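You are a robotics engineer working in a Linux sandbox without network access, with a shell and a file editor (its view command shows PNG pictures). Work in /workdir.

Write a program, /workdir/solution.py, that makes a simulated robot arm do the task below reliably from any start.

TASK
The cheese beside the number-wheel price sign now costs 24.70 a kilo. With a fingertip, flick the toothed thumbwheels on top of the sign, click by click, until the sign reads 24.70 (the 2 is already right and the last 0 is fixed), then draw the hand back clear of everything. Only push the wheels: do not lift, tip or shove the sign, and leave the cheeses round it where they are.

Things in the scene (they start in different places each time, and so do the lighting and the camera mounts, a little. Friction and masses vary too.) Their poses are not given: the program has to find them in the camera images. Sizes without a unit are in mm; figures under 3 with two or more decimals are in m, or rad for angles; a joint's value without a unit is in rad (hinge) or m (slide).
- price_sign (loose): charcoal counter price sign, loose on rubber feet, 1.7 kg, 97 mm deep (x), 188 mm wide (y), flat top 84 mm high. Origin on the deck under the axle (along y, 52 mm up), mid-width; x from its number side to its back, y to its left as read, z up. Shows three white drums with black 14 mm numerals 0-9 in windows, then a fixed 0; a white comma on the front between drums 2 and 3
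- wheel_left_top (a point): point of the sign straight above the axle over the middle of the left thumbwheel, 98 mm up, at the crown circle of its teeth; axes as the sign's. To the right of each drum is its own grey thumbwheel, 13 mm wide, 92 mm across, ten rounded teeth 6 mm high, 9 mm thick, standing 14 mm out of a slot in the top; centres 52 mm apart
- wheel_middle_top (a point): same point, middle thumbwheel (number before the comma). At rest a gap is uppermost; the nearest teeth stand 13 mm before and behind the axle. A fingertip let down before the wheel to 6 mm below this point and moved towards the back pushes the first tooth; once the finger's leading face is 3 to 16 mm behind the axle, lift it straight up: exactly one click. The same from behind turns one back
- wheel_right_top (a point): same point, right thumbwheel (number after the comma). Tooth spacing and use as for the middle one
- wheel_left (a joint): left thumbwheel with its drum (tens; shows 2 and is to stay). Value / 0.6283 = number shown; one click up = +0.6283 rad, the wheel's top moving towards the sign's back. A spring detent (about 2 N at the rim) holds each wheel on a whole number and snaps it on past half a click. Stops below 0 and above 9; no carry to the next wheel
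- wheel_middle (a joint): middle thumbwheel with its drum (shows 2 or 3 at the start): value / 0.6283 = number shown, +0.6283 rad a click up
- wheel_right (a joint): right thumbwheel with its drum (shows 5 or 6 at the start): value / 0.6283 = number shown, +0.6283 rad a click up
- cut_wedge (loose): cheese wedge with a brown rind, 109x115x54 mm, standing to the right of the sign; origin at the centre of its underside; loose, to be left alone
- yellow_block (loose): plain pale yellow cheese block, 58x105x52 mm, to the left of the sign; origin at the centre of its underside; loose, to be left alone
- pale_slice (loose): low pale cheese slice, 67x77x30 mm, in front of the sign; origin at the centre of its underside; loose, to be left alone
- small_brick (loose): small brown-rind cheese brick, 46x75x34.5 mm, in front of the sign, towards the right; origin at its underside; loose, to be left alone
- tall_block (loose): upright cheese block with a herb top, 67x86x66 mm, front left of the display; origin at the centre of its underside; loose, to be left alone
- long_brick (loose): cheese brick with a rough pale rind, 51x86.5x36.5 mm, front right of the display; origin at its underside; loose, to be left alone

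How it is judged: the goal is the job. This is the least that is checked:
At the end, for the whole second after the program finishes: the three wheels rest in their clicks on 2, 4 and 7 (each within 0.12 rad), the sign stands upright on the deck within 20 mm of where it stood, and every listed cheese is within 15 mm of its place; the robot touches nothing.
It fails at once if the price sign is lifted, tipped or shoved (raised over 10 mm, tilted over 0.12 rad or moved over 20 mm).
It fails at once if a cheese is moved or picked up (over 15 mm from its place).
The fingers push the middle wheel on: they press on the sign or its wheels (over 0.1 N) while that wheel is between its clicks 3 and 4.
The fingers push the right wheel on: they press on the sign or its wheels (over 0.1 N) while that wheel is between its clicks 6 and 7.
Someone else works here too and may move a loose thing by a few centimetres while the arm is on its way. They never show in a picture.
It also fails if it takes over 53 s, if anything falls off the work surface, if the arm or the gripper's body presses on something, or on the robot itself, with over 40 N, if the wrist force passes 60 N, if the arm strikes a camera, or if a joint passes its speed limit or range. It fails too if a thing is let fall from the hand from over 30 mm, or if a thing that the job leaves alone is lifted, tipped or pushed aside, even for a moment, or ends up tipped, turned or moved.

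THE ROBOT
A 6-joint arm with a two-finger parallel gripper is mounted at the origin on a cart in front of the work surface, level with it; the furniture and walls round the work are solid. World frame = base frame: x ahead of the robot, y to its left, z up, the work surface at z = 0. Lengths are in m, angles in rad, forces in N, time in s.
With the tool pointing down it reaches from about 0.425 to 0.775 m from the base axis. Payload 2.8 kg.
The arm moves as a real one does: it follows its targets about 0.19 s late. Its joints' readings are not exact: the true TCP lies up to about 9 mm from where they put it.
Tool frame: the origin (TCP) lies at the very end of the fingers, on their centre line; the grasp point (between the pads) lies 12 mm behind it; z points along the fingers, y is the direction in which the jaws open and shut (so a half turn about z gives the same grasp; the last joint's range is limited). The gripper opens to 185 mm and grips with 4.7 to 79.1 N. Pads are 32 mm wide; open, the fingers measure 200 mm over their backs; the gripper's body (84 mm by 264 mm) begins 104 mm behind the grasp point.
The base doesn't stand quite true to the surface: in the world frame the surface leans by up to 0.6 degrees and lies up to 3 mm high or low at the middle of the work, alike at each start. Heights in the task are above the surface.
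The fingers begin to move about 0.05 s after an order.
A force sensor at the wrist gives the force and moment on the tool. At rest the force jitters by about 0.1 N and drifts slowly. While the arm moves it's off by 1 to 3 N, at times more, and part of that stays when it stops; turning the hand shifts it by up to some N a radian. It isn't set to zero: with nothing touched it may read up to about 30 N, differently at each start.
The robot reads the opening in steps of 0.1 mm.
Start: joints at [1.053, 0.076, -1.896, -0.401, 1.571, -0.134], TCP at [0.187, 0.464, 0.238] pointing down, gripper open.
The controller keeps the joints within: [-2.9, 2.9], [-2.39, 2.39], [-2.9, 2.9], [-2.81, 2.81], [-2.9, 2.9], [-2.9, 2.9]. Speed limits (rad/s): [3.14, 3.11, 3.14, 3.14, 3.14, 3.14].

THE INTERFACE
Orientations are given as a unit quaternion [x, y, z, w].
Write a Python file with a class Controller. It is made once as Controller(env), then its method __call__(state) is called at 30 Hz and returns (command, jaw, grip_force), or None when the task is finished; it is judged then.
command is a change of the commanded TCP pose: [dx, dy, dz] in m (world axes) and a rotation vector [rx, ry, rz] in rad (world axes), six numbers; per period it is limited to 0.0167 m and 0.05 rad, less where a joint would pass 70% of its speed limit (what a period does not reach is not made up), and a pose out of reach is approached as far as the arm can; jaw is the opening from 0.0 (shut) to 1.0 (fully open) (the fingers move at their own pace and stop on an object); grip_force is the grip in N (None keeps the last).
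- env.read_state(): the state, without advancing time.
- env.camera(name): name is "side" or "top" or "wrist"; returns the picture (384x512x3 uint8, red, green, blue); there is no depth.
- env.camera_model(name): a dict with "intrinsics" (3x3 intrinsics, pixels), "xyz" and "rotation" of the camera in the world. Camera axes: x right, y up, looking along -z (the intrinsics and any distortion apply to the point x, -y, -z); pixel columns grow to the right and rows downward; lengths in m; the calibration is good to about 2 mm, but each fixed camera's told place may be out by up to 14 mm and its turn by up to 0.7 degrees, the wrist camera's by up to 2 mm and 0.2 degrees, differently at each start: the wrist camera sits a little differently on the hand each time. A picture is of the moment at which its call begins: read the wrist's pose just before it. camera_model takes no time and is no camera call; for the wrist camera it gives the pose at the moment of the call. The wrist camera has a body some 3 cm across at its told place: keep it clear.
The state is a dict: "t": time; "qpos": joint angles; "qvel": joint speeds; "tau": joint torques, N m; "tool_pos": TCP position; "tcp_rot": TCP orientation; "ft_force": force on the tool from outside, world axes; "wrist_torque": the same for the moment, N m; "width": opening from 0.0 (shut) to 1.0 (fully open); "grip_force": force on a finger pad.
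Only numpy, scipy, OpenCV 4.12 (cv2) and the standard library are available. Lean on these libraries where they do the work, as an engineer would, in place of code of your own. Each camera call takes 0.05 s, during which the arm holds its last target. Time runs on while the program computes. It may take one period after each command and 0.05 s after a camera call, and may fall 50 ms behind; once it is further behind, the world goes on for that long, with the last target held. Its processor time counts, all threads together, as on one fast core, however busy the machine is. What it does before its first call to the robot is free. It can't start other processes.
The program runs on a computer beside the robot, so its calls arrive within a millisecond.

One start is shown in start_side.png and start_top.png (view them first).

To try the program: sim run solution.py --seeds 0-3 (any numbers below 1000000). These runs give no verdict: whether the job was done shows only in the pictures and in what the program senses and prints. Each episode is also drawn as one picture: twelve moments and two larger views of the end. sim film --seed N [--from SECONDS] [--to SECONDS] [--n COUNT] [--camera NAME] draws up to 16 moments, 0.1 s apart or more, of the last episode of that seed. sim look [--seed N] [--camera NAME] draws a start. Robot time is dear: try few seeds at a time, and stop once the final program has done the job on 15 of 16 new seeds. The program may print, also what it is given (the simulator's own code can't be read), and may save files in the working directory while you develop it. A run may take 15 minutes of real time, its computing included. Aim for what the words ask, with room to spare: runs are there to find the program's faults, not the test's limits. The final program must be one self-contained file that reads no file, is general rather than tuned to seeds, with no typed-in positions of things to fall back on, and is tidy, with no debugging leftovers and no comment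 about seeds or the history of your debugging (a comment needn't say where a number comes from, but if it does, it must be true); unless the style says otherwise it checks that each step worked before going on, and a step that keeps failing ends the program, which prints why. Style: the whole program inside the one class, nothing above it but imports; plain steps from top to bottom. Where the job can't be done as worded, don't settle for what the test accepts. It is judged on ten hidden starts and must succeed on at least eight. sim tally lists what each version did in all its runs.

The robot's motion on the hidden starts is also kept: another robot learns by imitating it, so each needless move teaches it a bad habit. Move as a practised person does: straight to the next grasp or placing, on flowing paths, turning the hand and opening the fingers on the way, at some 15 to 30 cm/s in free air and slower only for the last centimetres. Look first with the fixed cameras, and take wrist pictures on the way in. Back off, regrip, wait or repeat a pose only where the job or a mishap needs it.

View /workdir/start_side.png

View /workdir/start_top.png

```bash
cd /workdir; ls -la; sim --help; sim run --help; sim look --help; sim film --help; nproc; python3 -V
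```

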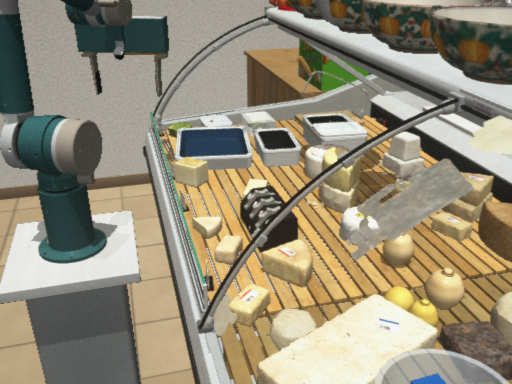

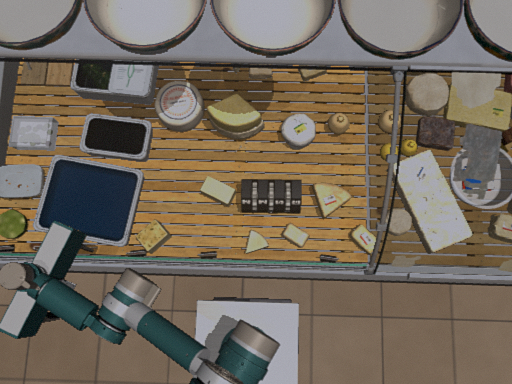

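```text
total 688
drwxr-xr-x  3 agent agent   4096 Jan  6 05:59 .
drwxr-xr-x 23 root  root    4096 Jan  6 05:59 ..
drwxr-xr-x  2 agent agent   4096 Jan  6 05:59 pics
-rw-r--r--  1 agent agent 355427 Jan  1  1970 start_side.png
-rw-r--r--  1 agent agent 332586 Jan  1  1970 start_top.png
usage: sim [-h] {run,look,film,tally} ...

positional arguments:
  {run,look,film,tally}

options:
  -h, --help            show this help message and exit
usage: sim run [-h] [--seeds SEEDS] [--film] program

positional arguments:
  program

options:
  -h, --help     show this help message and exit
  --seeds SEEDS
  --film
usage: sim look [-h] [--seed SEED] [--camera CAMERA]

options:
  -h, --help       show this help message and exit
  --seed SEED
  --camera CAMERA
usage: sim film [-h] [--seed SEED] [--from START] [--to STOP] [--n N]
                [--camera CAMERA]

options:
  -h, --help       show this help message and exit
  --seed SEED
  --from START
  --to STOP
  --n N
  --camera CAMERA
4
Python 3.13.15
```

```bash
cd /workdir; mkdir -p dev; cat > dev/p0.py <<'E'
import numpy as np, cv2, pickle, os, time
class Controller:
    def __init__(s, env):
        s.env=env
        print(env.read_state())
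        d={}
        for n in ('top','side','wrist'):
            d[n]=(env.camera_model(n),env.camera(n)); print(n,d[n][0])
        d['s']=env.read_state()
        pickle.dump(d,open('/workdir/dev/start_%d.pkl'%(time.time()*1000),'wb'))
    def __call__(s,st): return None
E
sim run dev/p0.py --seeds 0-1; ls dev pics; sim look --seed 2 --camera wrist; sim tally
```

```text
seed 0: ran (1.45 s)
  peaks (forces smoothed over 0.04 s; joint_speed as a share of its limit): {'wrist_N': 0.15, 'joint_speed': 0.0}
  printed:
    {'t': 0.0, 'qpos': array([ 1.05299278,  0.07674152, -1.89644219, -0.40047441,  1.57079773,
           -0.13401329]), 'qvel': array([ 3.79702297e-04, -3.29517570e-04, -4.44731976e-04,  7.71237681e-05,
           -5.17482571e-04, -2.81248154e-04]), 'tau': array([ 5.78757787e-02, -2.74288162e+01,  2.38552296e+01, -5.43518708e+00,
            6.15635214e-03,  1.55783458e-03]), 'tool_pos': array([0.18696671, 0.463212  , 0.2377197 ]), 'tcp_rot': array([ 8.28986252e-01,  5.59268163e-01, -8.57591801e-04,  4.23563260e-04]), 'ft_force': array([  3.36793295,   6.31706493, -10.57112553]), 'wrist_torque': array([ 0.14865041, -0.1941382 , -0.0679012 ]), 'grip_force': 0.0, 'width': 1.0002437967277062}
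    top {'intrinsics': array([[507.10491541,   0.        , 259.28060627],
           [  0.        , 507.10491541, 193.42480339],
           [  0.        ,   0.        ,   1.        ]]), 'xyz': array([0.14902551, 0.00271738, 1.614341  ]), 'rotation': array([-0.07118976,  0.07632898,  0.70615751, -0.70031955])}
    side {'intrinsics': array([[521.3705051 ,   0.        , 261.69558799],
           [  0.        , 521.3705051 , 200.44700499],
           [  0.        ,   0.        ,   1.        ]]), 'xyz': array([ 0.12812848, -1.16776514,  0.65239629]), 'rotation': array([ 0.5275411 , -0.06602022, -0.1280103 ,  0.83723061])}
    wrist {'intrinsics': array([[268.26361264,   0.        , 252.20967073],
           [  0.        , 268.26361264, 195.05328919],
           [  0.        ,   0.        ,   1.        ]]), 'xyz': array([0.19651397, 0.53208974, 0.44898635]), 'rotation': array([-0.10222013,  0.0198103 , -0.18947577,  0.97634908])}
seed 1: ran (1.45 s)
  peaks (forces smoothed over 0.04 s; joint_speed as a share of its limit): {'wrist_N': 0.15, 'joint_speed': 0.0}
  printed:
    {'t': 0.0, 'qpos': array([ 1.05299906,  0.07674728, -1.89645095, -0.40048066,  1.57079951,
           -0.13399668]), 'qvel': array([-1.57915262e-04,  4.94653138e-05, -3.30067419e-04,  3.68330688e-04,
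            9.78539279e-04,  3.97101743e-04]), 'tau': array([ 5.87289935e-02, -2.74339756e+01,  2.38571770e+01, -5.43460278e+00,
            1.05041445e-02,  3.64797730e-03]), 'tool_pos': array([0.18696247, 0.46321185, 0.23771409]), 'tcp_rot': array([ 8.28989140e-01,  5.59263877e-01, -8.61684631e-04,  4.24610659e-04]), 'ft_force': array([ 0.89758844, -6.13354108, -2.72891063]), 'wrist_torque': array([-0.05882324,  0.02868265, -0.07281864]), 'grip_force': 0.0, 'width': 1.0002437967277062}
    top {'intrinsics': array([[507.10491541,   0.        , 259.28060627],
           [  0.        , 507.10491541, 193.42480339],
           [  0.        ,   0.        ,   1.        ]]), 'xyz': array([ 0.13892088, -0.00501802,  1.60353886]), 'rotation': array([-0.06534751,  0.06816462,  0.71042504, -0.69740917])}
    side {'intrinsics': array([[521.3705051 ,   0.        , 261.69558799],
           [  0.        , 521.3705051 , 200.44700499],
           [  0.        ,   0.        ,   1.        ]]), 'xyz': array([ 0.14590416, -1.16346069,  0.6765569 ]), 'rotation': array([ 0.51143571, -0.06691811, -0.12019029,  0.84823922])}
    wrist {'intrinsics': array([[268.26361264,   0.        , 252.20967073],
           [  0.        , 268.26361264, 195.05328919],
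           [  0.        ,   0.        ,   1.        ]]), 'xyz': array([0.19651648, 0.53208834, 0.44898793]), 'rotation': array([-0.10222013,  0.0198103 , -0.18947577,  0.97634908])}
2 run
dev:
p0.py
start_1799215187635.pkl
start_1799215188710.pkl

pics:
picture: /workdir/pics/look_1.png
version 1, dev/p0.py: 2 runs, on seeds 0-1; peak wrist force 0 N, highest fall 0 mm, largest shift of a thing to be left alone 1 mm
The program as it stands hasn't run.
```

View /workdir/pics/look_1.png

```bash
cd /workdir; cat > dev/v.py <<'E'
import pickle,glob,cv2,numpy as np
from scipy.spatial.transform import Rotation as R
ims=[]
for f in sorted(glob.glob('dev/start_*.pkl')):
    d=pickle.load(open(f,'rb'))
    t=d['top'][1][110:290,160:400]; s=d['side'][1][140:320,150:390]
    ims.append(np.hstack([cv2.resize(x,None,fx=3.5,fy=3.5,interpolation=cv2.INTER_CUBIC) for x in (t,s)]))
    st=d['s']; Rt=R.from_quat(st['tcp_rot']); m=d['wrist'][0]
    print(Rt.inv().apply(m['xyz']-st['tool_pos']), (Rt.inv()*R.from_quat(m['rotation'])).as_matrix().round(3), Rt.as_matrix().round(3))
cv2.imwrite('dev/a.png',np.vstack(ims)[...,::-1])
E
python3 dev/v.py; for s in 3 4 5 6; do sim look --seed $s --camera top; done
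```

View /workdir/dev/a.png

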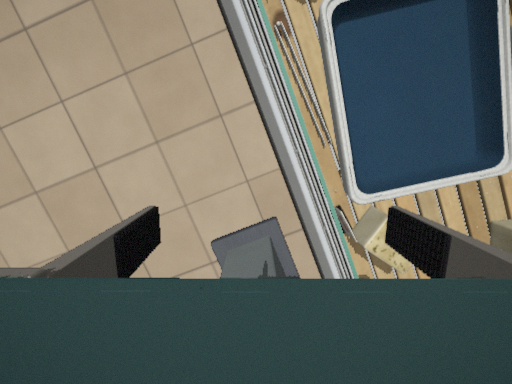

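```text
[ 0.06704269 -0.01698992 -0.21139878] [[ 0.     0.979  0.205]
 [ 1.    -0.    -0.   ]
 [-0.     0.205 -0.979]] [[ 0.374  0.927 -0.001]
 [ 0.927 -0.374 -0.002]
 [-0.002 -0.    -1.   ]]
[ 0.06704172 -0.016991   -0.21140264] [[ 0.     0.979  0.205]
 [ 1.    -0.    -0.   ]
 [-0.     0.205 -0.979]] [[ 0.374  0.927 -0.001]
 [ 0.927 -0.374 -0.002]
 [-0.002 -0.    -1.   ]]
picture: /workdir/pics/look_2.png
picture: /workdir/pics/look_3.png
picture: /workdir/pics/look_4.png
picture: /workdir/pics/look_5.png
```

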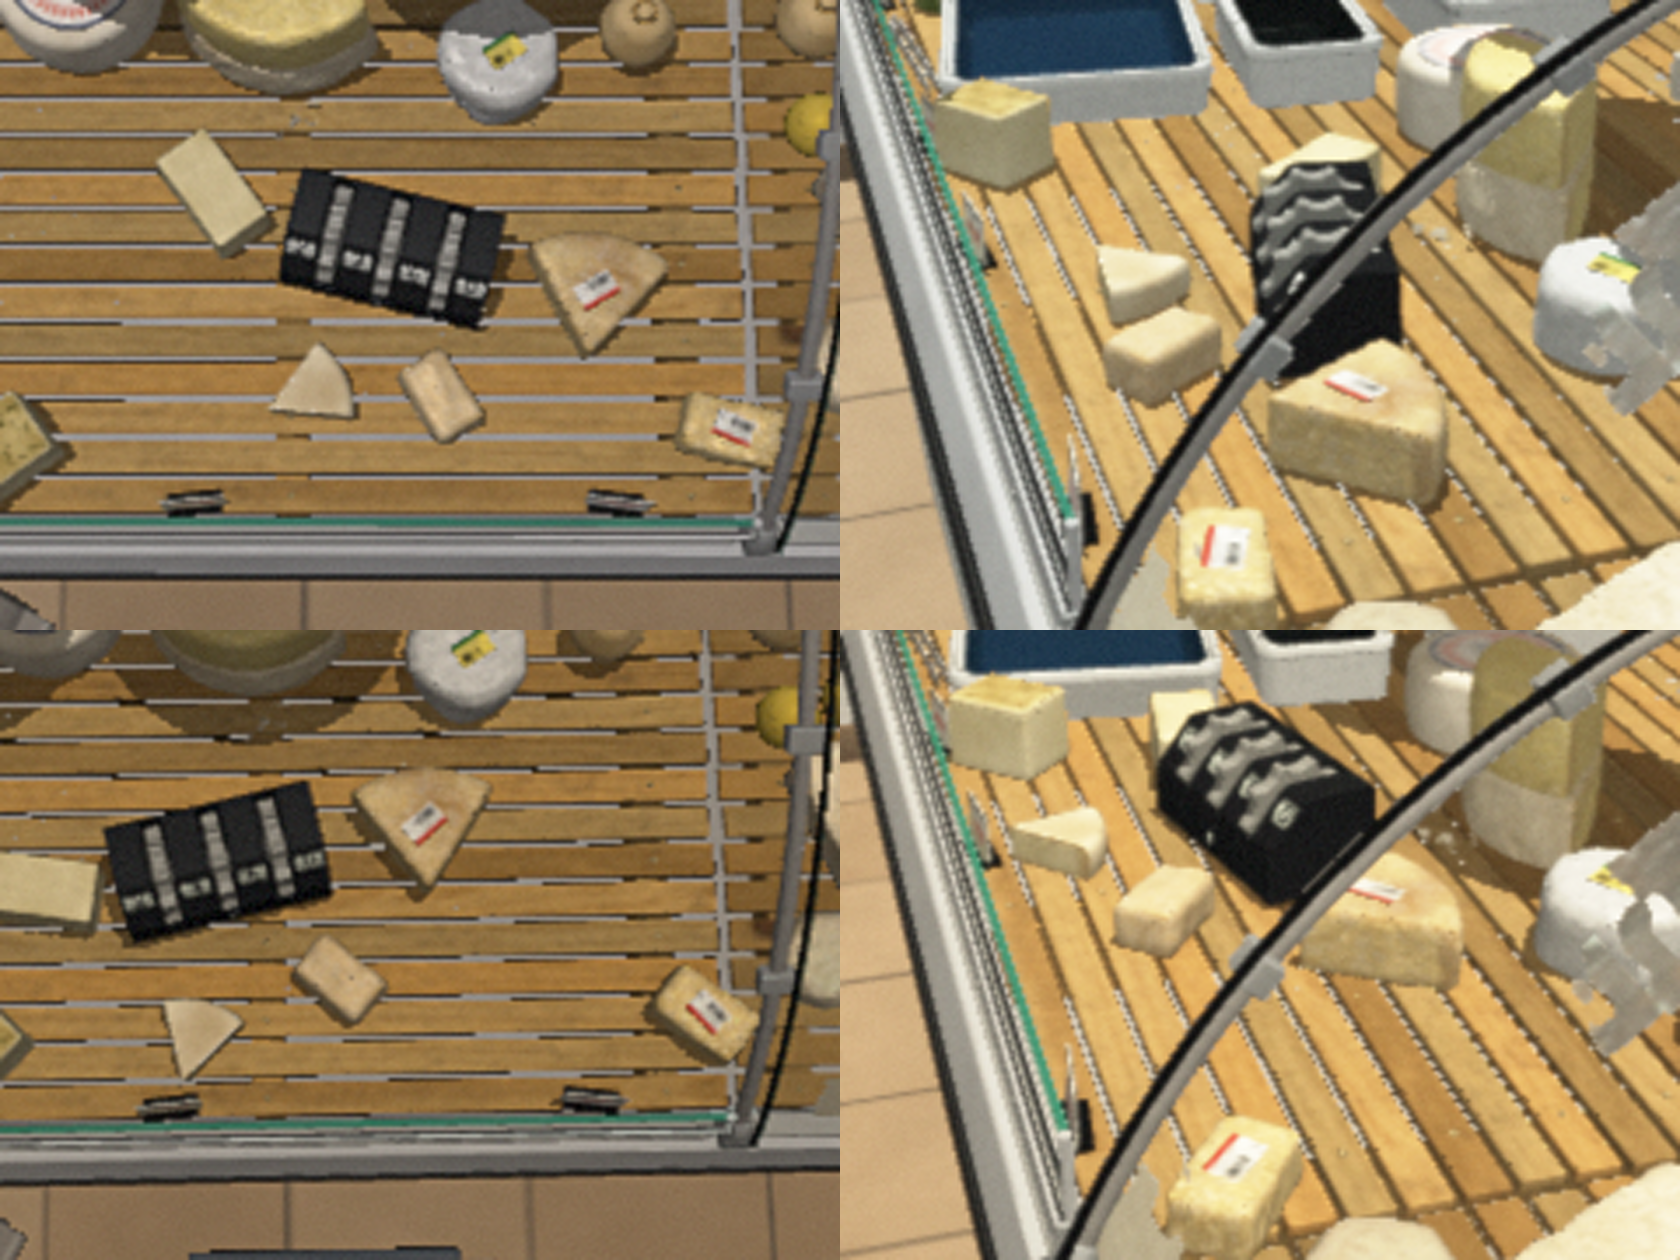

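```bash
cd /workdir; python3 -c "
import cv2,numpy as np
a=[cv2.imread('pics/look_%d.png'%i) for i in (2,3,4,5)]
print(a[0].shape)
cv2.imwrite('dev/a.png',np.vstack([np.hstack(a[:2]),np.hstack(a[2:])]))
"
cat > dev/v.py <<'E'
import pickle,glob,cv2,numpy as np
from scipy.spatial.transform import Rotation as R
def ray(m,u,v):
    d=np.linalg.solve(m['intrinsics'],[u,v,1])*[1,-1,-1]; return R.from_quat(m['rotation']).apply(d)
def hit(m,u,v,z):
    d=ray(m,u,v); return m['xyz']+d*(z-m['xyz'][2])/d[2]
for f,p in zip(sorted(glob.glob('dev/start_*.pkl')),[(392,245),(218,230)]):
    d=pickle.load(open(f,'rb'));m=d['top'][0]
    print(hit(m,160+p[0]/3.5,110+p[1]/3.5,.084), hit(m,260,260,0.05),hit(m,260,62,.3),hit(m,260,62,.4))
E
python3 dev/v.py
```

View /workdir/dev/a.png

```text
(384, 512, 3)
[ 0.51584963 -0.04978715  0.084     ] [ 0.27196335 -0.01055339  0.05      ] [ 0.80441281 -0.01354721  0.3       ] [ 0.75454849 -0.01230974  0.4       ]
[0.48710868 0.09871187 0.084     ] [ 0.22992161 -0.01237164  0.05      ] [ 0.75673174 -0.02145989  0.3       ] [ 0.70933685 -0.02019857  0.4       ]
```

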